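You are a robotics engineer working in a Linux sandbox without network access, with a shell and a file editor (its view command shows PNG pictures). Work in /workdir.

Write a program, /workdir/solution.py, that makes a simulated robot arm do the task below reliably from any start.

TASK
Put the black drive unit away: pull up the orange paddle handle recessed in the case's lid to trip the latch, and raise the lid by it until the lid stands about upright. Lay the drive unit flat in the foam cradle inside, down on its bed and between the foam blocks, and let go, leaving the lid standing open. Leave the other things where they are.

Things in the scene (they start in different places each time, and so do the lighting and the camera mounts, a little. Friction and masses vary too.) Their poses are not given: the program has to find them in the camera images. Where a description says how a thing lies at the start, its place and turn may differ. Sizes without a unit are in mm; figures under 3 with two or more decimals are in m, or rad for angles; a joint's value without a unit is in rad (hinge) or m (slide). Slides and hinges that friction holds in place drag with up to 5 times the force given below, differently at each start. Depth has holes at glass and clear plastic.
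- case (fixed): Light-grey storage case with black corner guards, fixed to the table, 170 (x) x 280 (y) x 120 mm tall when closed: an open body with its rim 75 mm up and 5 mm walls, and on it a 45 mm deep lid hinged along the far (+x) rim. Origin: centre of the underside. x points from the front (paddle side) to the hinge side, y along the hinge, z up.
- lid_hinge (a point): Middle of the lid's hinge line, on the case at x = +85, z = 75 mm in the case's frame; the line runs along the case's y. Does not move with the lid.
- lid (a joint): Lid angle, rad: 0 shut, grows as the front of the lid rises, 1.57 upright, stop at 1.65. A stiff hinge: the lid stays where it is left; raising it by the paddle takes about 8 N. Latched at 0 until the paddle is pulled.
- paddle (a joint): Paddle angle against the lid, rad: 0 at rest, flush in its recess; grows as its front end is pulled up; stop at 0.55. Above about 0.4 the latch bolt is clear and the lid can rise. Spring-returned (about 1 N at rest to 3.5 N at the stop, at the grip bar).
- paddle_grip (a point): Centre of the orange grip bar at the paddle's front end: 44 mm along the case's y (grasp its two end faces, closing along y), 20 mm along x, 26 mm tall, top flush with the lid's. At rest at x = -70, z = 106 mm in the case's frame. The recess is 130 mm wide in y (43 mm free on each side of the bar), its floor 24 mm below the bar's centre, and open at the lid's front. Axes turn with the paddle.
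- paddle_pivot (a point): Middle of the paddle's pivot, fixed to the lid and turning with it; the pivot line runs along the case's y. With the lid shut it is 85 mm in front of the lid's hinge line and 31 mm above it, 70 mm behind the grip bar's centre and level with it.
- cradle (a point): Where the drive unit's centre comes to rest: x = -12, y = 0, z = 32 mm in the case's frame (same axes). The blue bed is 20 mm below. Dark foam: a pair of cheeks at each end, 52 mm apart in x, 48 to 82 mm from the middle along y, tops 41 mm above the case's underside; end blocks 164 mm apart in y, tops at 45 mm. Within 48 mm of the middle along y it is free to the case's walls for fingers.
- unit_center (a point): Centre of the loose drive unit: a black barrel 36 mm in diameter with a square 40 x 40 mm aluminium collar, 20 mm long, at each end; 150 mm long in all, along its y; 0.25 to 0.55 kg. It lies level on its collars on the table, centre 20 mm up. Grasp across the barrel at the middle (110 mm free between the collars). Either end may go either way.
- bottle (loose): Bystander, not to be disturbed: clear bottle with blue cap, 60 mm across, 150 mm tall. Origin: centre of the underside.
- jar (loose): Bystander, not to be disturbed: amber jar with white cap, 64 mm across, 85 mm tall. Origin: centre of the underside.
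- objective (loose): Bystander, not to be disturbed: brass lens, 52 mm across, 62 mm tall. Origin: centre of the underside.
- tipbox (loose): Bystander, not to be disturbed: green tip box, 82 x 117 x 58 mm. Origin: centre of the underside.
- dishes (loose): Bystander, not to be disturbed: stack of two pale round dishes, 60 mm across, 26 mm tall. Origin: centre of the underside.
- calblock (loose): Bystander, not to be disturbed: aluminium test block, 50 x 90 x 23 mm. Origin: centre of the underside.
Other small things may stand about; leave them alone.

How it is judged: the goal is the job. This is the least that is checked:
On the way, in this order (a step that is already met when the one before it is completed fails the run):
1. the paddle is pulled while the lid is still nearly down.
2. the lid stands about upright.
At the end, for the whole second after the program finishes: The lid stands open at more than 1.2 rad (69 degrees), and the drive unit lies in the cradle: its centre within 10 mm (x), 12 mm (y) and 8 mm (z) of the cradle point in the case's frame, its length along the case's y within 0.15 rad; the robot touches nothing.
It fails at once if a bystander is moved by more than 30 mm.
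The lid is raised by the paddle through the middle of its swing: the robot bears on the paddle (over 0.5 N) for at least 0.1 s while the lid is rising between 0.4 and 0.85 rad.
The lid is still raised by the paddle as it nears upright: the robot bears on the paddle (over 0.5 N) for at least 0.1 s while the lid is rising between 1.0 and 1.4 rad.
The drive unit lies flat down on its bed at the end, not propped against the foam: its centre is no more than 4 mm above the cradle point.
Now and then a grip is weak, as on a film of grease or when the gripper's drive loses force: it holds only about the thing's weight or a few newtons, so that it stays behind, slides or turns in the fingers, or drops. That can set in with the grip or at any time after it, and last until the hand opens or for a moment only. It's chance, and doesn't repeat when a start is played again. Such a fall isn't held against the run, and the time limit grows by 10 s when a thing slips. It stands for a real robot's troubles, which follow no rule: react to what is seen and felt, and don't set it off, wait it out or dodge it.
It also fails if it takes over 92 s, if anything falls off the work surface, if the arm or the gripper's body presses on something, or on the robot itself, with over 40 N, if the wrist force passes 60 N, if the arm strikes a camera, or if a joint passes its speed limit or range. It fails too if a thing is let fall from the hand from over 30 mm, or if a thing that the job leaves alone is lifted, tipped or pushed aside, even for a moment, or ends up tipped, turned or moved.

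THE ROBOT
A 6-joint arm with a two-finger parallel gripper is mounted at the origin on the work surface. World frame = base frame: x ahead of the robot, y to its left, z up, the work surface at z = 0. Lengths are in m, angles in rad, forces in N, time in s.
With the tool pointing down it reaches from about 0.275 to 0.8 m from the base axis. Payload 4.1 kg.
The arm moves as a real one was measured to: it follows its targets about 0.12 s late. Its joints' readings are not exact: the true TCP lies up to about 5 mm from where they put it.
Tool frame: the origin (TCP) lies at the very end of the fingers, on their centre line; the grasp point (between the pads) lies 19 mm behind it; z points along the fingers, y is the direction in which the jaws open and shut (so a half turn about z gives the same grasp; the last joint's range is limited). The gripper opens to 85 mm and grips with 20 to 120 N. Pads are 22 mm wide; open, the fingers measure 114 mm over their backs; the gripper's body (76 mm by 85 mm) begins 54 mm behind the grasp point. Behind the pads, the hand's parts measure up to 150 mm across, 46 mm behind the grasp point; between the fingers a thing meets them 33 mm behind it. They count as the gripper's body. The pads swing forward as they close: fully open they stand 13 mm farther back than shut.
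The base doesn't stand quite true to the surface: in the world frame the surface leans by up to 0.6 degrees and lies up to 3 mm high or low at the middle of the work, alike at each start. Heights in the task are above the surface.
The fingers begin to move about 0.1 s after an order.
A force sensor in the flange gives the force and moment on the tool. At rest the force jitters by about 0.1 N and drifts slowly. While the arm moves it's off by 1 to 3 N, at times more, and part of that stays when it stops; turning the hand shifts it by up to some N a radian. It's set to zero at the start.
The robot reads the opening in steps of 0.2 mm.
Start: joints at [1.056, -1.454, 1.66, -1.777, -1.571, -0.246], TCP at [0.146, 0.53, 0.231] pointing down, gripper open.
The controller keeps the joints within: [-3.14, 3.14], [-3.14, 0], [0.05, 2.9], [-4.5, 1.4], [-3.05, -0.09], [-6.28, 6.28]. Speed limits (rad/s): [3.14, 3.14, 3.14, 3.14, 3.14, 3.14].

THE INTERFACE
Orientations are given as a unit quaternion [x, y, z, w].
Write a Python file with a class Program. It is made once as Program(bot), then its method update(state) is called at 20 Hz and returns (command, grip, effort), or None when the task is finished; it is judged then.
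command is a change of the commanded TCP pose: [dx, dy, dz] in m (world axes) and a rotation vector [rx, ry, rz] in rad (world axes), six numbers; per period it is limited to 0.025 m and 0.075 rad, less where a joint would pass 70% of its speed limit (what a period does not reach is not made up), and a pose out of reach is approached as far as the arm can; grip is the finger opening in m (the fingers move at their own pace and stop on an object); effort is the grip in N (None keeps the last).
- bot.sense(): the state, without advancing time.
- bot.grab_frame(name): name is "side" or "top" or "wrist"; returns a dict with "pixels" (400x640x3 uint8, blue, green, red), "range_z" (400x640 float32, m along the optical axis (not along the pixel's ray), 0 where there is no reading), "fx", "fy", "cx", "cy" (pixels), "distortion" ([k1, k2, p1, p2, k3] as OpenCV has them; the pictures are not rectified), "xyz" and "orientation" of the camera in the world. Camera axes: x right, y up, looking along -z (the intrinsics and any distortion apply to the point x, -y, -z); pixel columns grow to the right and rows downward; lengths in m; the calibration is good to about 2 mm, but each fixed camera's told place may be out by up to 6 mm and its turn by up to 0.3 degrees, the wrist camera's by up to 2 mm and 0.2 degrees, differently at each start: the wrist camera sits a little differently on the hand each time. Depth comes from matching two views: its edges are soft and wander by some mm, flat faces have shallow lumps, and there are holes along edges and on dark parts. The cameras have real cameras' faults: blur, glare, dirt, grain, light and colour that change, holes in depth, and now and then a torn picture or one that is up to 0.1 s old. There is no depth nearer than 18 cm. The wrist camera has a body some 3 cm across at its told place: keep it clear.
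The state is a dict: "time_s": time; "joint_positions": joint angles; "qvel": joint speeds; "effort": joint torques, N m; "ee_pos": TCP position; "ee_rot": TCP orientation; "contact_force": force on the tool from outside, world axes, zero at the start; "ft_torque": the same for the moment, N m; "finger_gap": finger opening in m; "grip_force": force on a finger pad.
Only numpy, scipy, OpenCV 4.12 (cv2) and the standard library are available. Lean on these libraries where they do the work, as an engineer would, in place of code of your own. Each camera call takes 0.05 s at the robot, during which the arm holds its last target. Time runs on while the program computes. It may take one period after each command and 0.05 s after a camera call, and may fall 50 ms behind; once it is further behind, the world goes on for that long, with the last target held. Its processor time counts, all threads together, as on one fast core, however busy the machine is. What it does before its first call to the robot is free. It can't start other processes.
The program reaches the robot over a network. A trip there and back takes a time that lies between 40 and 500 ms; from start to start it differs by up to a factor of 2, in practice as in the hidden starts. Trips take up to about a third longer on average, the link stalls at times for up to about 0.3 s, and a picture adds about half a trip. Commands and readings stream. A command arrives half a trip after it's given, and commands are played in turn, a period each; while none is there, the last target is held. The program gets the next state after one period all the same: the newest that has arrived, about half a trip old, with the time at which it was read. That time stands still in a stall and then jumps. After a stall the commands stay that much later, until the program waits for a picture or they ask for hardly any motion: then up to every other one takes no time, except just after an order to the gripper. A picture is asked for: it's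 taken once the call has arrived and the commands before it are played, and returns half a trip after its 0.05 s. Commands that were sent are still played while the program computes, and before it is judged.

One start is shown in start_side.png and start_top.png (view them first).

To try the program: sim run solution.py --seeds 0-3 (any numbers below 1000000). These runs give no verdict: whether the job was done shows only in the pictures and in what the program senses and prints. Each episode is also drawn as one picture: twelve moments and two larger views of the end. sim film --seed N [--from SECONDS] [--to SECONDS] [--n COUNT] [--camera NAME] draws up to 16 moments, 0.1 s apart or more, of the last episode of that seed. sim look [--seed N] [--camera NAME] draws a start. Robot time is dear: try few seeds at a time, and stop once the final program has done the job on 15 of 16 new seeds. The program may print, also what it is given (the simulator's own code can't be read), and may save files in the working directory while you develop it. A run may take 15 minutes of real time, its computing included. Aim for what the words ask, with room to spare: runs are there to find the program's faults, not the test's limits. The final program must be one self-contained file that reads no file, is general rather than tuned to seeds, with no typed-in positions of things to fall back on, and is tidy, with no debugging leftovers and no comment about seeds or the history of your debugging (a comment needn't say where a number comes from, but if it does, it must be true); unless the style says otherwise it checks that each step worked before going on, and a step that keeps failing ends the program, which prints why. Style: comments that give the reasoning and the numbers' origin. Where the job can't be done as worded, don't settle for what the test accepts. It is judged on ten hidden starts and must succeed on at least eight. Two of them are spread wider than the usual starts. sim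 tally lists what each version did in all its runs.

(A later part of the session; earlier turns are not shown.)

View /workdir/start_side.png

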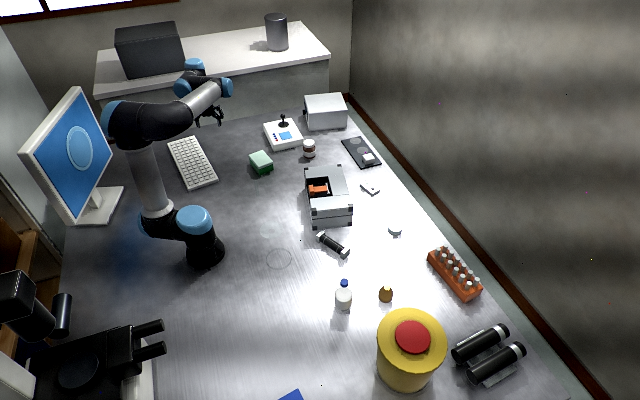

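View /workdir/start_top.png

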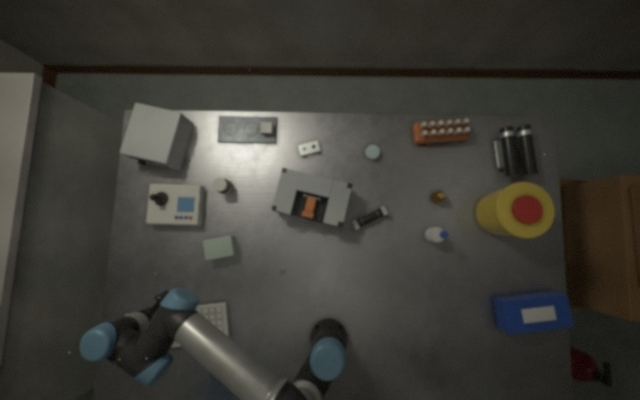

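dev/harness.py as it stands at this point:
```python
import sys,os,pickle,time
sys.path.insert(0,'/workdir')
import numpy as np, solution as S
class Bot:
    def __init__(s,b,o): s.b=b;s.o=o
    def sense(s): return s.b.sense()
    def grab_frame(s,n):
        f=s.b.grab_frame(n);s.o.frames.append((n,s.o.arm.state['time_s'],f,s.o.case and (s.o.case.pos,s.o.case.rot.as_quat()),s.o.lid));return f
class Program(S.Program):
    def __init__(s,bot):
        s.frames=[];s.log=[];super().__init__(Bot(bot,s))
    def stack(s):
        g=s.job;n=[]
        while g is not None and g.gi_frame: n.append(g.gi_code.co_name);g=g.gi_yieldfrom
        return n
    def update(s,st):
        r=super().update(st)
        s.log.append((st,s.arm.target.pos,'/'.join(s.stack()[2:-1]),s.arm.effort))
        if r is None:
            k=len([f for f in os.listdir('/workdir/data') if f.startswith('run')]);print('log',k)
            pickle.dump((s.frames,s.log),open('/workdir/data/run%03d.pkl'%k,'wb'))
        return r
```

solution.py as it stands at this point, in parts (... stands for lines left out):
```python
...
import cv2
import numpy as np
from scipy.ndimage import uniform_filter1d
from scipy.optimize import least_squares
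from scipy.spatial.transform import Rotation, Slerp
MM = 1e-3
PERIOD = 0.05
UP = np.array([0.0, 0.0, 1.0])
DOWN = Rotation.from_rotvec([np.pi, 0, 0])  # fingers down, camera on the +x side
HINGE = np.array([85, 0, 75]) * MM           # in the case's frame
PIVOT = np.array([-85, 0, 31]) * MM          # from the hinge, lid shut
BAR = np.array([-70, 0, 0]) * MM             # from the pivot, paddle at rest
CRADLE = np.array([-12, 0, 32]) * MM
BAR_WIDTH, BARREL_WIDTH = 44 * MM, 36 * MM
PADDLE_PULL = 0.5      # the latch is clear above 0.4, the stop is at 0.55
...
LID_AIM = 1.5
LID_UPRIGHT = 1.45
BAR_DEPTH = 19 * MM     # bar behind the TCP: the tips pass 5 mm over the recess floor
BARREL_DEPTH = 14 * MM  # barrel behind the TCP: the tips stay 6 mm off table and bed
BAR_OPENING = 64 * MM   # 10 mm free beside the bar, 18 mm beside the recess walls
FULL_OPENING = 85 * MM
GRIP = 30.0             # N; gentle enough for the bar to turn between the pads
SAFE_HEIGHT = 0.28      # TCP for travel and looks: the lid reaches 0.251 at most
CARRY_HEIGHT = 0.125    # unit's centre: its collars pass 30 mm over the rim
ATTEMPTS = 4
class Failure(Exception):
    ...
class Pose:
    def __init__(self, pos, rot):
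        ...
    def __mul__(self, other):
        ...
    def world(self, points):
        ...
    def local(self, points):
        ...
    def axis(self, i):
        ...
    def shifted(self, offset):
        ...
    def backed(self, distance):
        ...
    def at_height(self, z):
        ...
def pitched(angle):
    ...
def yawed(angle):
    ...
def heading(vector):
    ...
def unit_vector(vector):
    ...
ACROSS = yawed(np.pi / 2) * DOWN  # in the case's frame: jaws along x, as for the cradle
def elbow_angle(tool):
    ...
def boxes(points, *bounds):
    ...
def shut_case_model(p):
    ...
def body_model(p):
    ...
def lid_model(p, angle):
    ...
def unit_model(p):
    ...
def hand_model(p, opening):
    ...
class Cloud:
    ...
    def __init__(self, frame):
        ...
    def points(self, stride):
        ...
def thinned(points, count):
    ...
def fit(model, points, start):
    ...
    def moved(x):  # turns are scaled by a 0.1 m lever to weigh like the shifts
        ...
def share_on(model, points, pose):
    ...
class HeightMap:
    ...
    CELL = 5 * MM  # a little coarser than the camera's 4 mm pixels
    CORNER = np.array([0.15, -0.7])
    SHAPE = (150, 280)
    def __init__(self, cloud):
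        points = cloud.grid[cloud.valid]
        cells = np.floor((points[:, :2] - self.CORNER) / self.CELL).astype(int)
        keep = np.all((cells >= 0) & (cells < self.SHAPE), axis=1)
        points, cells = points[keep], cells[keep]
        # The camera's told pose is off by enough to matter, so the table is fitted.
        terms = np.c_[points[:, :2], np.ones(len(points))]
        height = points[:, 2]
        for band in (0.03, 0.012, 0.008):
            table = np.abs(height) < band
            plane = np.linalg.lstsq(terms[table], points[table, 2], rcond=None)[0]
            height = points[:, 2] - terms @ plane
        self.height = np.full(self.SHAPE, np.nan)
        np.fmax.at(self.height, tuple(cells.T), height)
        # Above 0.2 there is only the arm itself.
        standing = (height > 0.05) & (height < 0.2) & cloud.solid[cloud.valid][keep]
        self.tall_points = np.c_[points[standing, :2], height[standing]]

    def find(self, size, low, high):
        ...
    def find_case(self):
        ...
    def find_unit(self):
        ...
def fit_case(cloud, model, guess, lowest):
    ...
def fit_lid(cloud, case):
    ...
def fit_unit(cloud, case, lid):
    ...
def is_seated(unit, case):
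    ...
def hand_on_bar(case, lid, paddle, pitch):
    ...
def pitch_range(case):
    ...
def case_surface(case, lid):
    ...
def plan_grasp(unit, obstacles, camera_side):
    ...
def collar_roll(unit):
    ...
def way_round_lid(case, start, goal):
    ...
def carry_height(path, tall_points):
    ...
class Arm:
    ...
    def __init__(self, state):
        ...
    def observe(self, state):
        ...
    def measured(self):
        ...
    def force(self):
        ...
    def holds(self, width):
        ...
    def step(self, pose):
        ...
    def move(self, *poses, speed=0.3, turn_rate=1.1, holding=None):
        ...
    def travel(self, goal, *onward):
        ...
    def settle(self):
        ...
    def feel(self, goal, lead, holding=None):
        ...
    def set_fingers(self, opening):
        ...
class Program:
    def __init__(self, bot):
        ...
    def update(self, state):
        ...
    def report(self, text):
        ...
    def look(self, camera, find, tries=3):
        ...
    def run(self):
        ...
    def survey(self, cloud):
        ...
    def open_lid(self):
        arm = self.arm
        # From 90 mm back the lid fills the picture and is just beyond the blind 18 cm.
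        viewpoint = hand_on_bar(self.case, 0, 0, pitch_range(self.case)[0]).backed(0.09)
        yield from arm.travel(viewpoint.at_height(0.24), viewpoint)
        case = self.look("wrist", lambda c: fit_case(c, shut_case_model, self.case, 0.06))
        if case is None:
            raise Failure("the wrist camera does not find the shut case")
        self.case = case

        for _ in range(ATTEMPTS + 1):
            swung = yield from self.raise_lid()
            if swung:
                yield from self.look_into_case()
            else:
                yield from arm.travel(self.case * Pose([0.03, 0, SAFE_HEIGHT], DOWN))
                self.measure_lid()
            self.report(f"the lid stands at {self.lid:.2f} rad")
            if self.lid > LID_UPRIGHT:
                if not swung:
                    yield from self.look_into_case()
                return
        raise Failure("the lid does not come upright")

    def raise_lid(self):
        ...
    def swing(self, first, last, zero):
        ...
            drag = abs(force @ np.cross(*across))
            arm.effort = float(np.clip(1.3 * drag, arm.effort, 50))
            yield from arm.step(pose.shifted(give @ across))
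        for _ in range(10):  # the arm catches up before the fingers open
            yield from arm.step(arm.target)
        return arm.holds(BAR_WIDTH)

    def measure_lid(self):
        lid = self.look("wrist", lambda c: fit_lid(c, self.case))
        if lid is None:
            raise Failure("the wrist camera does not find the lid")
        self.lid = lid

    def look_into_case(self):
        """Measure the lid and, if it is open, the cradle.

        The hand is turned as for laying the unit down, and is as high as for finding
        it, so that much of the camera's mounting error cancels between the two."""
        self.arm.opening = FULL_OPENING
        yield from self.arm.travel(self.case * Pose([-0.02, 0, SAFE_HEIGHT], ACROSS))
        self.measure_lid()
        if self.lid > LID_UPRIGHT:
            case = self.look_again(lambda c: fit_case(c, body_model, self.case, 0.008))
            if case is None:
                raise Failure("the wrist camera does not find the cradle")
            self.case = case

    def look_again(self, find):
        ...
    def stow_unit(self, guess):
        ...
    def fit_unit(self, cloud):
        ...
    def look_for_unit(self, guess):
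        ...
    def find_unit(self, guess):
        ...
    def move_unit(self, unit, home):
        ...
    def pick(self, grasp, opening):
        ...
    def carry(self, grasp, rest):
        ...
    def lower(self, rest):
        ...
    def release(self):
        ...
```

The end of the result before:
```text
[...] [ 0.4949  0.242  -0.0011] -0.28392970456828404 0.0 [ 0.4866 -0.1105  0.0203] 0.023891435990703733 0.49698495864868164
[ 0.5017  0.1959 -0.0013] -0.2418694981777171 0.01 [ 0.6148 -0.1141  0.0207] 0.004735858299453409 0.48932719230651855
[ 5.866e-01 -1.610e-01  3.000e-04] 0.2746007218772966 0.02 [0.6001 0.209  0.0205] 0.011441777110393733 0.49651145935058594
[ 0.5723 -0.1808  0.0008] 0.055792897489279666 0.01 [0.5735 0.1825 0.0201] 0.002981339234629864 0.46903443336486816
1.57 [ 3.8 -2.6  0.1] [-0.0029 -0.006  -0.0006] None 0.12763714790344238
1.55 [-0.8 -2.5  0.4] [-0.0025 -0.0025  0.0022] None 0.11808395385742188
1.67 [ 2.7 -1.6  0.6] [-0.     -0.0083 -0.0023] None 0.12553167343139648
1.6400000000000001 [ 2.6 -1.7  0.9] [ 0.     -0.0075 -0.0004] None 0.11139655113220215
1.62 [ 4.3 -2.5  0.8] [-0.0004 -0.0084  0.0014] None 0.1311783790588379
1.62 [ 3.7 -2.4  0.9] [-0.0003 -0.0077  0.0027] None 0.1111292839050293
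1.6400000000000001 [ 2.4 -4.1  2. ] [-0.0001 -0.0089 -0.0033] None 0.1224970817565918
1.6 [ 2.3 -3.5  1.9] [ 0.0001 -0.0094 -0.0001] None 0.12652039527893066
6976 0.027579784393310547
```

```bash
cd /workdir; python3 - <<'E'
s=open('solution.py').read()
s=s.replace('''            swung = yield from self.raise_lid()
            if swung:
                yield from self.look_into_case()
            else:
                yield from arm.travel(self.case * Pose([0.03, 0, SAFE_HEIGHT], DOWN))
                self.measure_lid()
            self.report(f"the lid stands at {self.lid:.2f} rad")
            if self.lid > LID_UPRIGHT:
                if not swung:
                    yield from self.look_into_case()
                return
''','''            if (yield from self.raise_lid()) and (yield from self.look_into_case()):
                return
            # Measured with the hand turned as for the next grasp, for the same errors.
            yield from arm.travel(self.case * Pose([0.03, 0, SAFE_HEIGHT], DOWN))
            self.measure_lid()
            self.report(f"the lid was left at {self.lid:.2f} rad")
            if self.lid > LID_UPRIGHT and (yield from self.look_into_case()):
                return
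''')
s=s.replace('''        """Measure the lid and, if it is open, the cradle.
''','''        """Measure the lid and, if it is upright, the cradle. True if it is upright.
''')
s=s.replace('''        if self.lid > LID_UPRIGHT:
            case = self.look_again(lambda c: fit_case(c, body_model, self.case, 0.008))
            if case is None:
                raise Failure("the wrist camera does not find the cradle")
            self.case = case
''','''        if self.lid <= LID_UPRIGHT:
            return False
        case = self.look_again(lambda c: fit_case(c, body_model, self.case, 0.008))
        if case is None:
            raise Failure("the wrist camera does not find the cradle")
        self.case = case
        self.measure_lid(self.look_again)  # 3 mm in the hinge's place is 0.03 rad
        return True
''')
s=s.replace('''    def measure_lid(self):
        lid = self.look("wrist", lambda c: fit_lid(c, self.case))
''','''    def measure_lid(self):
        lid = self.look("wrist", lambda c: fit_lid(c, self.case))
''')
s=s.replace("self.measure_lid(self.look_again)  # 3 mm in the hinge's place is 0.03 rad","self.lid = fit_lid(self.view, case) or self.lid  # now with the better hinge")
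s=s.replace("(height > 0.05) & (height < 0.2)","(height > 0.06) & (height < 0.2)")
open('solution.py','w').write(s)
E
sim run dev/harness.py --seeds 0-3
cat > dev/lg.py <<'E'
import sys,pickle,itertools,numpy as np
np.set_printoptions(precision=1,suppress=True,linewidth=200)
fr,log=pickle.load(open('/workdir/data/run%03d.pkl'%int(sys.argv[1]),'rb'))
pat=sys.argv[2] if len(sys.argv)>2 else None;n=int(sys.argv[3]) if len(sys.argv)>3 else 3
for k,g in itertools.groupby(log,lambda l:l[2]):
    g=list(g);F=np.array([l[0]['contact_force'] for l in g]);print('%.1f %s dF %.1f gap %.1f'%(g[0][0]['time_s'],k,np.linalg.norm(F-F[0],axis=1).max(),g[-1][0]['finger_gap']*1e3))
    if pat and any(p in k for p in pat.split(',')):
        for st,p,_,e in g[::n]: print('    %.2f'%st['time_s'],st['ee_pos']*1e3,(p-st['ee_pos'])*1e3,st['contact_force'],'%.1f %.1f %.0f'%(st['finger_gap']*1e3,st['grip_force'],e))
E
python3 dev/lg.py 0 lower,release
```

```text
seed 0: ran (44.33 s, 0.79 s of it while the program computed)
  peaks (forces smoothed over 0.04 s; joint_speed as a share of its limit): {'wrist_N': 24.0, 'joint_speed': 0.32}
  printed:
     42.4 s: the unit lies [ 2.4  0.2 -0.4] mm from the cradle point
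     42.4 s: done: the unit lies in the cradle, the lid at 1.52 rad
    log 1
seed 1: ran (42.33 s, 0.78 s of it while the program computed)
  peaks (forces smoothed over 0.04 s; joint_speed as a share of its limit): {'wrist_N': 20.34, 'joint_speed': 0.39}
  printed:
     40.5 s: the unit lies [ 0.9  0.3 -0.5] mm from the cradle point
     40.5 s: done: the unit lies in the cradle, the lid at 1.65 rad
    log 2
seed 2: ran (43.46 s, 0.76 s of it while the program computed)
  peaks (forces smoothed over 0.04 s; joint_speed as a share of its limit): {'wrist_N': 22.51, 'joint_speed': 0.37}
  printed:
     41.6 s: the unit lies [ 3.4  0.2 -0.3] mm from the cradle point
     41.6 s: done: the unit lies in the cradle, the lid at 1.60 rad
    log 3
seed 3: ran (43.13 s, 0.81 s of it while the program computed)
  peaks (forces smoothed over 0.04 s; joint_speed as a share of its limit): {'wrist_N': 20.14, 'joint_speed': 0.38}
  printed:
     41.3 s: the unit lies [ 2.   1.3 -0.5] mm from the cradle point
     41.3 s: done: the unit lies in the cradle, the lid at 1.62 rad
    log 0
seed 0 drawn, picture: /workdir/pics/film_20_0.png
seed 1 drawn, picture: /workdir/pics/film_20_1.png
seed 2 drawn, picture: /workdir/pics/film_20_2.png
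seed 3 drawn, picture: /workdir/pics/film_20_3.png
4 run
0.0 travel/move dF 3.2 gap 85.0
4.4 travel/settle dF 1.5 gap 85.0
4.9 raise_lid/move dF 1.6 gap 64.0
6.1 raise_lid/settle dF 1.2 gap 64.0
6.5 raise_lid/feel dF 1.5 gap 64.0
8.2 raise_lid/settle dF 0.8 gap 64.0
8.5 raise_lid/set_fingers dF 24.4 gap 43.6
9.1 raise_lid/swing dF 36.9 gap 43.6
16.3 raise_lid/set_fingers dF 12.2 gap 64.0
16.9 raise_lid/move dF 1.6 gap 64.0
17.5 look_into_case/travel/move dF 3.3 gap 85.0
19.5 look_into_case/travel/settle dF 1.8 gap 85.0
19.9 find_unit/look_for_unit/travel/move dF 2.8 gap 85.0
22.0 find_unit/look_for_unit/travel/settle dF 1.9 gap 85.0
22.4 move_unit/pick/travel/move dF 2.2 gap 61.9
24.4 move_unit/pick/travel/settle dF 1.6 gap 61.9
24.8 move_unit/pick/feel dF 1.5 gap 61.9
27.1 move_unit/pick/settle dF 1.0 gap 61.9
27.4 move_unit/pick/set_fingers dF 2.5 gap 35.0
28.0 move_unit/carry/move dF 7.4 gap 35.0
32.4 move_unit/lower/settle dF 1.5 gap 35.0
    32.37 [ 563.2 -182.1   92.3] [  0.1  -0.  -22.8] [-0.9 -1.1 -4.3] 35.0 30.2 30
    32.52 [ 563.1 -182.    76.9] [ 0.2 -0.1 -7.4] [-0.7 -0.5 -4.5] 35.0 30.2 30
    32.67 [ 563.  -181.9   70. ] [ 0.3 -0.2 -0.5] [-0.3 -0.5 -3.7] 35.0 30.2 30
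32.8 move_unit/lower/feel dF 7.0 gap 35.0
    32.77 [ 563.1 -181.9   69.3] [ 0.2 -0.1 -0.8] [-0.3 -0.1 -3.1] 35.0 30.2 30
    32.92 [ 563.1 -182.    69.2] [ 0.2 -0.1 -3.7] [-0.2 -0.3 -2.9] 35.0 30.2 30
    33.08 [ 563.2 -182.    68.6] [ 0.1 -0.1 -4. ] [-0.3  0.3 -2.9] 35.0 30.2 30
    33.22 [ 563.1 -182.    66.1] [ 0.2 -0.1 -4. ] [-0.7  0.1 -4.4] 35.0 30.2 30
    33.38 [ 563.1 -182.    64.5] [ 0.2 -0.1 -4. ] [-0.5 -0.5 -3.8] 35.0 30.2 30
    33.49 [ 563.2 -182.    63. ] [ 0.2 -0.1 -4. ] [-1.  -0.3 -4.1] 35.0 30.2 30
    33.67 [ 563.1 -182.    60.6] [ 0.2 -0.1 -4. ] [-0.8  0.1 -4.5] 35.0 30.2 30
    33.83 [ 563.2 -182.1   59. ] [ 0.2 -0.1 -4. ] [-0.   0.1 -3.9] 35.0 30.2 30
    33.98 [ 563.2 -182.1   56.8] [ 0.2 -0.1 -3.8] [-0.4  0.2 -3.9] 35.0 30.2 30
    34.12 [ 563.2 -182.1   55.1] [ 0.2 -0.1 -4. ] [-0.2 -0.7 -3.6] 35.0 30.2 30
    34.27 [ 563.2 -182.1   53.3] [ 0.2 -0.1 -4. ] [-0.1  0.2 -3.9] 35.0 30.2 30
    34.42 [ 563.2 -182.1   51.3] [ 0.2 -0.1 -4. ] [-0.7  0.3 -3.4] 35.0 30.2 30
    34.58 [ 563.2 -182.1   49.5] [ 0.2 -0.1 -4. ] [-0.  -0.1 -4.2] 35.0 30.2 30
    34.73 [ 563.2 -182.2   47.6] [ 0.2 -0.1 -4. ] [-0.  -0.4 -4.2] 35.0 30.2 30
    34.87 [ 563.2 -182.2   45.8] [ 0.2 -0.1 -4. ] [-0.3 -0.5 -4. ] 35.0 30.2 30
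    35.02 [ 563.2 -182.2   43.9] [ 0.2 -0.1 -4. ] [-0.7 -0.6 -4.2] 35.0 30.2 30
    35.17 [ 563.2 -182.2   42. ] [ 0.2 -0.1 -4. ] [-0.4 -0.1 -3.9] 35.0 30.2 30
    35.32 [ 563.2 -182.2   40.2] [ 0.2 -0.1 -4. ] [-0.9 -0.5 -3.5] 35.0 30.2 30
    35.47 [ 563.2 -182.2   38.5] [ 0.2 -0.1 -4. ] [-0.3 -0.2 -3. ] 35.0 30.2 30
    35.62 [ 563.2 -182.3   36.5] [ 0.2 -0.1 -4. ] [ 0.1 -1.1 -3.5] 35.0 30.2 30
    35.77 [ 563.3 -182.3   34.8] [ 0.2 -0.1 -4. ] [ 0.4 -0.6 -3.5] 35.0 30.2 30
    35.92 [ 563.2 -182.3   32.9] [ 0.2 -0.1 -4. ] [-0.1  0.  -3.6] 35.0 30.2 30
    36.07 [ 563.3 -182.3   31.2] [ 0.2 -0.1 -4. ] [-0.2 -0.4 -3.9] 35.0 30.2 30
    36.23 [ 563.3 -182.3   29.3] [ 0.2 -0.1 -4. ] [-1.1 -0.1 -3.9] 35.0 30.2 30
    36.37 [ 563.3 -182.3   27.6] [ 0.2 -0.1 -3.1] [-0.9  0.3 -3.5] 35.0 30.2 30
    36.51 [ 563.3 -182.3   25.9] [ 0.2 -0.1 -2. ] [-0.8  0.4 -3.9] 35.0 30.2 30
    36.65 [ 563.3 -182.3   24.4] [ 0.2 -0.1 -2. ] [-0.5 -0.4 -3.6] 35.0 30.2 30
    36.83 [ 563.3 -182.4   24. ] [ 0.2 -0.1 -2. ] [-0.4 -0.4 -3.6] 35.0 30.2 30
    36.97 [ 563.3 -182.4   22.8] [ 0.2 -0.1 -2. ] [-0.  -0.3 -3.4] 35.0 30.2 30
    37.12 [ 563.3 -182.4   21.9] [ 0.2 -0.1 -2. ] [ 0.4  0.2 -3.4] 35.0 30.2 30
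    37.27 [ 563.3 -182.4   21. ] [ 0.2 -0.1 -2. ] [ 0.2 -0.2 -3. ] 35.0 30.2 30
    37.42 [ 563.3 -182.4   19.9] [ 0.2 -0.1 -2. ] [-0.2 -0.1 -2.9] 35.0 30.2 30
    37.58 [ 563.4 -182.5   19.2] [ 0.1 -0.   0. ] [-1.   1.1  3.8] 35.0 30.9 30
37.6 move_unit/release/set_fingers dF 13.1 gap 46.1
    37.62 [ 563.5 -182.5   19.2] [-0.  0.  0.] [-1.6  1.1  6.5] 35.0 31.1 30
    37.77 [ 564.  -182.8   19. ] [-0.5  0.3  0.2] [-4.9  2.9 19. ] 35.0 32.3 30
    37.92 [ 563.8 -182.7   19.3] [-0.3  0.2 -0. ] [-0.  -0.3 -2.9] 35.5 12.8 30
    38.07 [ 563.5 -182.5   19.2] [-0.  0.  0.] [-0.6 -0.3 -0.6] 45.9 0.0 30
38.2 move_unit/release/move dF 2.1 gap 46.1
    38.16 [ 563.5 -182.5   19.2] [0.1 0.  0. ] [-0.8  0.  -0.5] 46.1 0.0 30
    38.32 [ 563.5 -182.5   19.2] [0.8 0.  0. ] [-1.  -0.1 -0.4] 46.1 0.0 30
    38.48 [ 563.6 -182.5   19.2] [1.4 0.  0. ] [-0.8 -0.2 -0.4] 46.1 0.0 30
    38.61 [ 564.  -182.5   19.2] [1.5 0.1 0. ] [-0.8 -0.3 -0.7] 46.1 0.0 30
    38.77 [ 564.7 -182.5   19.2] [0.8 0.1 6.7] [-0.6 -0.2 -0.7] 46.1 0.0 30
    38.90 [ 565.2 -182.4   19.2] [ 0.2  0.2 23.3] [-0.7 -0.  -0.6] 46.1 0.0 30
    39.05 [ 565.3 -182.3   21.9] [ 0.   0.2 47.3] [-0.3 -0.2 -1. ] 46.1 0.0 30
    39.23 [ 565.3 -182.2   36.3] [ 0.1  0.1 62.9] [-0.5  0.2 -2.2] 46.1 0.0 30
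    39.38 [ 565.4 -182.2   59.4] [ 0.  -0.  69.9] [-1.   0.7 -1.1] 46.1 0.0 30
    39.52 [ 565.5 -182.3   88.6] [-0.1 -0.1 70.7] [-1.2 -0.8 -0.2] 46.1 0.0 30
    39.67 [ 565.6 -182.3  118.5] [-0.1 -0.  64.3] [-1.   0.3 -1. ] 46.1 0.0 30
    39.83 [ 565.6 -182.4  148.5] [-0.1  0.  47.9] [-0.2  0.2 -1.4] 46.1 0.0 30
    39.95 [ 565.7 -182.5  171. ] [-0.2  0.1 29. ] [-0.7 -0.5 -0.6] 46.1 0.0 30
40.0 look_into_case/travel/move dF 2.0 gap 85.0
41.0 look_into_case/travel/settle dF 1.7 gap 85.0
41.3  dF 0.0 gap 85.0
```

View /workdir/pics/film_20_2.png

```bash
cd /workdir; python3 dev/lg.py 1 raise_lid/s 4 | head -70; python3 dev/lg.py 0 raise_lid/set_f 1 | head -30; for i in 1 2 3; do python3 dev/lg.py $i | grep -E "release|set_f|lower"; done
```

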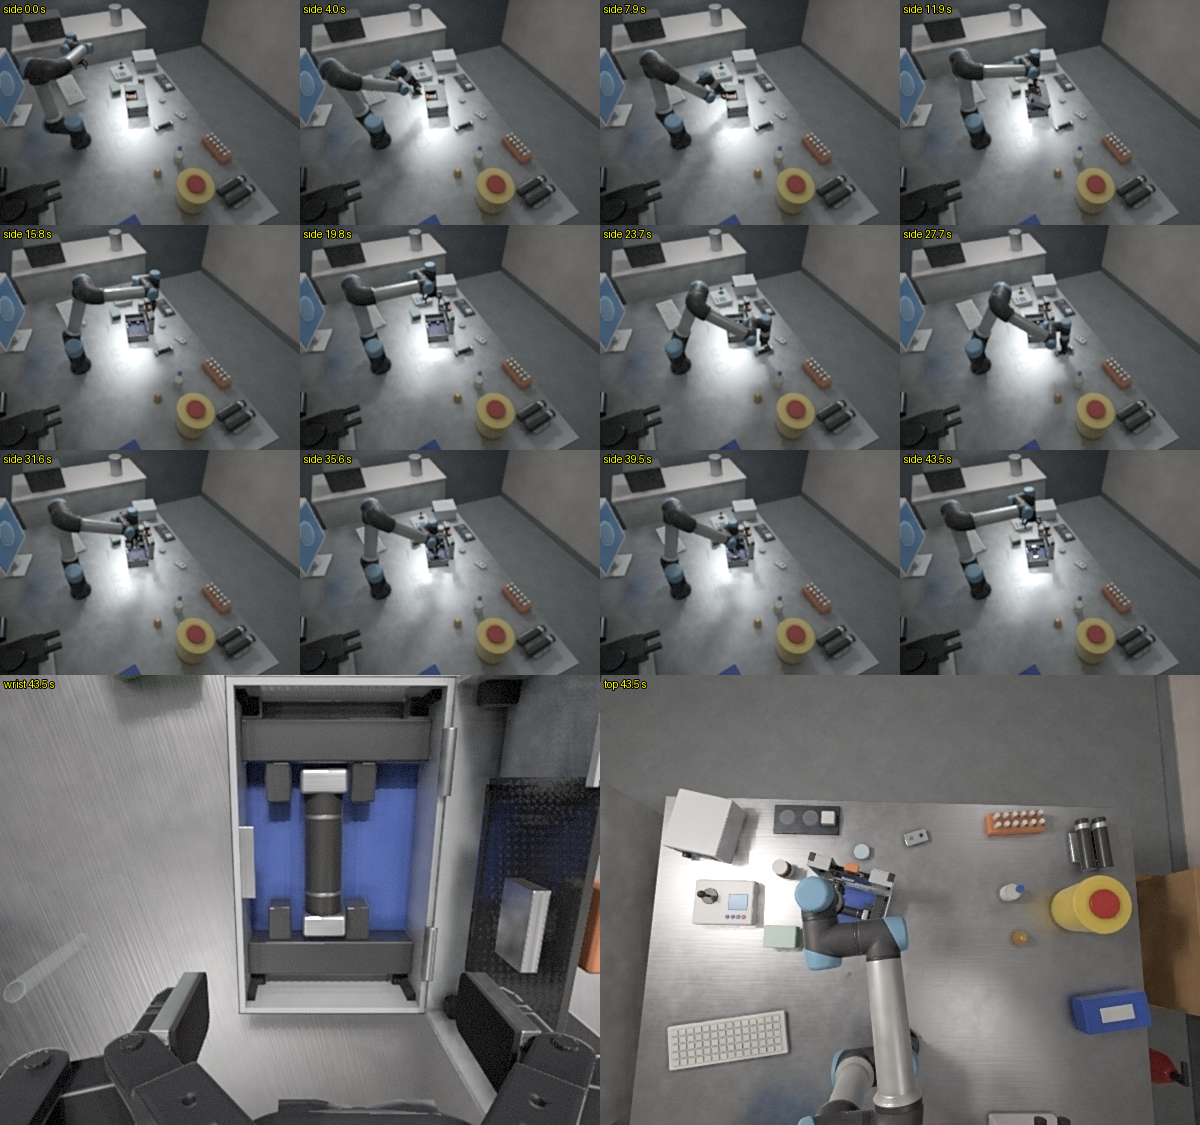

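```text
0.0 travel/move dF 8.4 gap 85.0
3.1 travel/settle dF 2.1 gap 85.0
3.6 raise_lid/move dF 2.0 gap 64.0
4.9 raise_lid/settle dF 2.2 gap 64.0
    4.92 [421.2 264.6 119.4] [  6.   -3.2 -13.6] [ 4.1 -5.5  2.6] 64.0 0.0 30
    5.10 [426.  261.9 108.2] [ 1.1 -0.5 -2.4] [ 2.7 -6.   2.2] 64.0 0.0 30
    5.29 [427.1 261.4 105.8] [ 0.1  0.  -0.1] [ 2.7 -6.3  3.3] 64.0 0.0 30
5.3 raise_lid/feel dF 1.6 gap 64.0
7.0 raise_lid/settle dF 1.2 gap 64.0
    7.02 [435.4 259.   91.7] [ 1.8 -0.5 -3. ] [ 2.7 -5.6  2.3] 64.0 0.0 30
    7.19 [436.4 258.7  90.1] [ 0.8 -0.2 -1.4] [ 3.2 -5.2  3. ] 64.0 0.0 30
7.4 raise_lid/set_fingers dF 11.1 gap 43.6
    7.41 [437.1 258.5  88.8] [ 0.1 -0.  -0. ] [ 3.2 -6.1  2.5] 64.0 0.0 30
    7.60 [437.2 258.5  88.7] [ 0. -0.  0.] [ 3.6 -6.1  2.4] 64.0 0.0 30
    7.79 [437.2 258.5  88.7] [ 0. -0. -0.] [ 3.9 -5.9  2. ] 57.0 0.0 30
8.0 raise_lid/swing dF 22.9 gap 43.6
    8.01 [437.2 259.4  89. ] [ 0.  -0.8 -0.2] [2.3 4.7 4.3] 43.6 35.9 30
    8.21 [437.2 259.4  89. ] [-0.8 -0.4  3.4] [2.4 4.7 4.3] 43.6 35.9 30
    8.41 [436.9 259.5  89.4] [-1.2 -0.2  6.6] [3.6 4.3 2.7] 43.6 35.6 30
    8.58 [436.3 259.7  92.2] [-1.  -0.2  7.6] [-0.1  3.1  2.9] 43.6 36.0 30
    8.80 [435.6 260.   96.1] [-0.5 -0.3  7.4] [-1.9  1.7  4.1] 43.6 36.2 30
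    8.97 [435.2 260.2  99.4] [-0.2 -0.4  7.9] [-3.  -0.8  5.3] 43.6 36.3 30
    9.21 [434.9 260.3 103.8] [ 0.2 -0.5  7.2] [-3.6 -0.9  5. ] 43.6 36.3 30
    9.38 [434.8 260.3 106.9] [ 0.7 -0.6  7.8] [-2.1 -0.4  4.5] 43.6 36.2 30
    9.59 [435.  260.3 111. ] [ 1.1 -0.7  7.4] [-1.7 -1.1  4.8] 43.6 36.1 30
    9.82 [435.4 260.2 115.2] [ 2.6 -1.2 10. ] [-0.7 -1.2  4.4] 43.6 36.1 30
    10.00 [436.  260.  118.7] [ 5.2 -1.9 15.1] [-1.1 -1.8  2.7] 43.6 36.0 30
    10.21 [437.9 259.3 125. ] [ 8.2 -2.5 17. ] [  9.    1.9 -17.5] 43.6 33.4 30
    10.41 [441.  258.4 133.3] [10.4 -3.1 16.5] [  5.2   2.7 -15.7] 43.6 33.7 30
    10.59 [445.  257.3 140.6] [12.2 -3.5 16.6] [  2.9   1.9 -13.9] 43.6 33.6 30
    10.82 [450.8 255.7 149.4] [12.6 -3.6 15. ] [ -3.   -0.2 -10.8] 43.6 33.6 30
    11.01 [456.2 254.2 156.5] [13.7 -4.  14.6] [-5.9 -1.  -9.3] 43.6 33.7 30
    11.21 [462.2 252.4 163.7] [14.5 -4.2 13.8] [-8.3 -1.4 -7.3] 43.6 33.7 30
    11.42 [469.  250.5 170.8] [14.9 -4.4 12.6] [-9.  -2.9 -5.8] 43.6 33.7 30
    11.59 [475.1 248.7 176.5] [16.4 -4.8 12.5] [-9.6 -2.1 -3.4] 43.6 33.7 30
    11.81 [482.9 246.5 183. ] [16.4 -4.8 11. ] [-9.9 -3.1 -2.9] 43.6 33.8 30
    12.01 [490.5 244.3 188.5] [16.9 -4.9  9.9] [-10.4  -4.4  -2.3] 43.6 33.8 30
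    12.22 [498.7 241.9 193.8] [17.  -5.   8.7] [-10.9  -3.8  -0.3] 43.6 33.8 30
    12.40 [506.2 239.7 198. ] [18.1 -5.3  8. ] [-11.5  -4.2   0.4] 43.6 33.9 30
    12.62 [515.4 237.  202.4] [17.7 -5.1  6.5] [-10.4  -4.7   2. ] 43.6 33.9 30
    12.81 [523.7 234.6 205.8] [18.3 -5.3  5.5] [-9.4 -4.2  2.4] 43.6 34.0 30
    12.99 [531.7 232.2 208.6] [19.2 -5.6  4.6] [-9.7 -6.2  3.4] 43.6 34.1 30
    13.19 [540.7 229.6 211.1] [19.4 -5.6  3.4] [-9.2 -5.7  4.3] 43.6 34.1 30
    13.41 [550.6 226.7 213.2] [18.7 -5.4  2. ] [-9.8 -5.6  4.7] 43.6 34.2 30
    13.62 [560.1 223.9 214.6] [18.3 -5.3  0.7] [-8.3 -6.8  5. ] 43.6 34.4 30
    13.79 [568.2 221.5 215.3] [19.4 -5.6 -0.4] [-8.1 -6.7  6.4] 43.6 34.4 30
    13.97 [576.7 219.  215.5] [20.  -5.8 -1.6] [-8.6 -6.5  7.9] 43.6 34.6 30
    14.21 [587.5 215.8 215.1] [18.3 -5.3 -2.8] [-6.5 -6.9  7.4] 43.6 34.8 30
    14.41 [596.8 213.1 214.2] [18.  -5.2 -4. ] [-5.3 -7.7  8. ] 43.6 35.0 30
    14.60 [605.5 210.6 212.8] [18.1 -5.2 -5.2] [-5.  -7.5  8. ] 43.6 35.2 30
    14.82 [615.4 207.6 210.7] [12.5 -3.6 -4.7] [-4.1 -8.1 10.9] 43.6 35.6 30
    14.99 [623.4 205.3 208.7] [ 4.6 -1.2 -2.7] [-2.7 -8.4 14.3] 43.6 36.1 30
    15.21 [628.  203.9 207.5] [-0.1  0.2 -1.5] [-1.2 -9.  15.4] 43.6 36.3 30
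15.3 raise_lid/set_fingers dF 17.5 gap 64.0
    15.26 [628.1 203.9 207.4] [-0.2  0.2 -1.4] [-1.3 -9.  15.4] 43.6 36.3 30
    15.42 [628.2 203.9 207.4] [-0.2  0.2 -1.4] [-1.7 -9.2 15.1] 43.6 36.3 30
    15.64 [628.  204.  206.6] [-0.   0.  -0.6] [ 4.4 -6.  -0.9] 50.6 0.0 30
15.9 raise_lid/move dF 2.1 gap 64.0
16.6 look_into_case/travel/move dF 6.8 gap 85.0
18.5 look_into_case/travel/settle dF 1.5 gap 85.0
19.0 find_unit/look_for_unit/travel/move dF 2.5 gap 85.0
21.2 find_unit/look_for_unit/travel/settle dF 2.2 gap 85.0
21.6 move_unit/pick/travel/move dF 3.4 gap 61.9
23.5 move_unit/pick/travel/settle dF 1.8 gap 61.9
24.3 move_unit/pick/feel dF 2.4 gap 61.9
27.2 move_unit/pick/settle dF 1.1 gap 61.9
27.6 move_unit/pick/set_fingers dF 1.6 gap 35.0
28.3 move_unit/carry/move dF 6.5 gap 35.0
32.4 move_unit/lower/settle dF 2.5 gap 35.0
33.0 move_unit/lower/feel dF 8.4 gap 35.0
0.0 travel/move dF 3.2 gap 85.0
4.4 travel/settle dF 1.5 gap 85.0
4.9 raise_lid/move dF 1.6 gap 64.0
6.1 raise_lid/settle dF 1.2 gap 64.0
6.5 raise_lid/feel dF 1.5 gap 64.0
8.2 raise_lid/settle dF 0.8 gap 64.0
8.5 raise_lid/set_fingers dF 24.4 gap 43.6
    8.52 [ 512.6 -183.4   90.9] [ 0. -0. -0.] [-0.2 -1.8 -0.6] 64.0 0.0 30
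    8.57 [ 512.6 -183.4   90.9] [ 0. -0. -0.] [-0.4 -1.8 -0.8] 64.0 0.0 30
    8.60 [ 512.6 -183.4   90.9] [ 0. -0. -0.] [-0.3 -1.8 -0.7] 64.0 0.0 30
    8.63 [ 512.6 -183.4   90.9] [ 0. -0.  0.] [-0.3 -1.5 -1.2] 64.0 0.0 30
    8.72 [ 512.6 -183.4   90.9] [-0.  0.  0.] [-0.7 -1.5 -0.7] 64.0 0.0 30
    8.77 [ 512.6 -183.4   90.9] [-0.  0.  0.] [-0.2 -1.8 -0.7] 64.0 0.0 30
    8.81 [ 512.6 -183.4   90.9] [-0.  0.  0.] [-0.1 -2.  -0.9] 64.0 0.0 30
    8.87 [ 512.6 -183.4   90.9] [-0.  0. -0.] [-0.3 -1.8 -1.1] 57.0 0.0 30
    8.92 [ 512.6 -183.4   90.9] [-0.  0.  0.] [-0.4 -1.6 -0.8] 49.7 0.0 30
    8.97 [ 512.5 -182.9   90.6] [ 0.1 -0.5  0.3] [-17.8  11.8   9.7] 43.6 34.8 30
    9.02 [ 512.5 -182.8   90.7] [ 0.2 -0.6  0.2] [-14.3   7.6   8.7] 43.6 34.2 30
9.1 raise_lid/swing dF 36.9 gap 43.6
16.3 raise_lid/set_fingers dF 12.2 gap 64.0
    16.32 [ 710.5 -171.1  209.3] [ 0.7  0.1 -1.5] [-3.  -0.8 11.3] 43.6 36.1 30
    16.35 [ 710.9 -171.   209.1] [ 0.4  0.1 -1.4] [-3.  -0.9 10.9] 43.6 36.1 30
    16.40 [ 711.1 -171.   209. ] [ 0.1  0.1 -1.3] [-3.6 -1.4 11. ] 43.6 36.1 30
    16.44 [ 711.2 -171.   209. ] [ 0.   0.1 -1.3] [-3.5 -0.9 10.8] 43.6 36.0 30
    16.48 [ 711.2 -171.   209. ] [-0.   0.1 -1.3] [-3.5 -1.1 10.8] 43.6 36.0 30
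    16.57 [ 711.2 -171.   209. ] [-0.   0.1 -1.2] [-3.6 -0.9 10.7] 43.6 36.0 30
    16.58 [ 711.2 -171.   209. ] [-0.   0.1 -1.2] [-4.1 -1.1 10.4] 43.6 36.0 30
    16.67 [ 711.2 -170.9  208. ] [ 0.   0.  -0.3] [-0.9 -2.1 -0.4] 54.2 0.0 30
    16.70 [ 711.2 -170.9  207.9] [ 0.   0.  -0.1] [-0.7 -2.  -0.4] 59.2 0.0 30
    16.76 [ 711.2 -170.9  207.8] [ 0. -0. -0.] [-0.6 -2.  -0.6] 64.0 0.0 30
7.4 raise_lid/set_fingers dF 11.1 gap 43.6
15.3 raise_lid/set_fingers dF 17.5 gap 64.0
27.6 move_unit/pick/set_fingers dF 1.6 gap 35.0
32.4 move_unit/lower/settle dF 2.5 gap 35.0
33.0 move_unit/lower/feel dF 8.4 gap 35.0
38.8 move_unit/release/set_fingers dF 13.3 gap 46.1
39.3 move_unit/release/move dF 5.7 gap 46.1
8.2 raise_lid/set_fingers dF 5.7 gap 43.6
16.0 raise_lid/set_fingers dF 9.9 gap 64.0
26.7 move_unit/pick/set_fingers dF 1.5 gap 35.0
32.0 move_unit/lower/settle dF 1.5 gap 35.0
32.5 move_unit/lower/feel dF 8.4 gap 35.0
36.9 move_unit/release/set_fingers dF 11.9 gap 46.1
37.4 move_unit/release/move dF 1.8 gap 46.1
7.2 raise_lid/set_fingers dF 7.3 gap 43.6
15.1 raise_lid/set_fingers dF 12.9 gap 64.0
26.9 move_unit/pick/set_fingers dF 4.8 gap 35.0
31.9 move_unit/lower/settle dF 2.0 gap 35.0
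32.6 move_unit/lower/feel dF 16.5 gap 35.0
37.9 move_unit/release/set_fingers dF 13.8 gap 46.1
38.4 move_unit/release/move dF 2.7 gap 46.1
```

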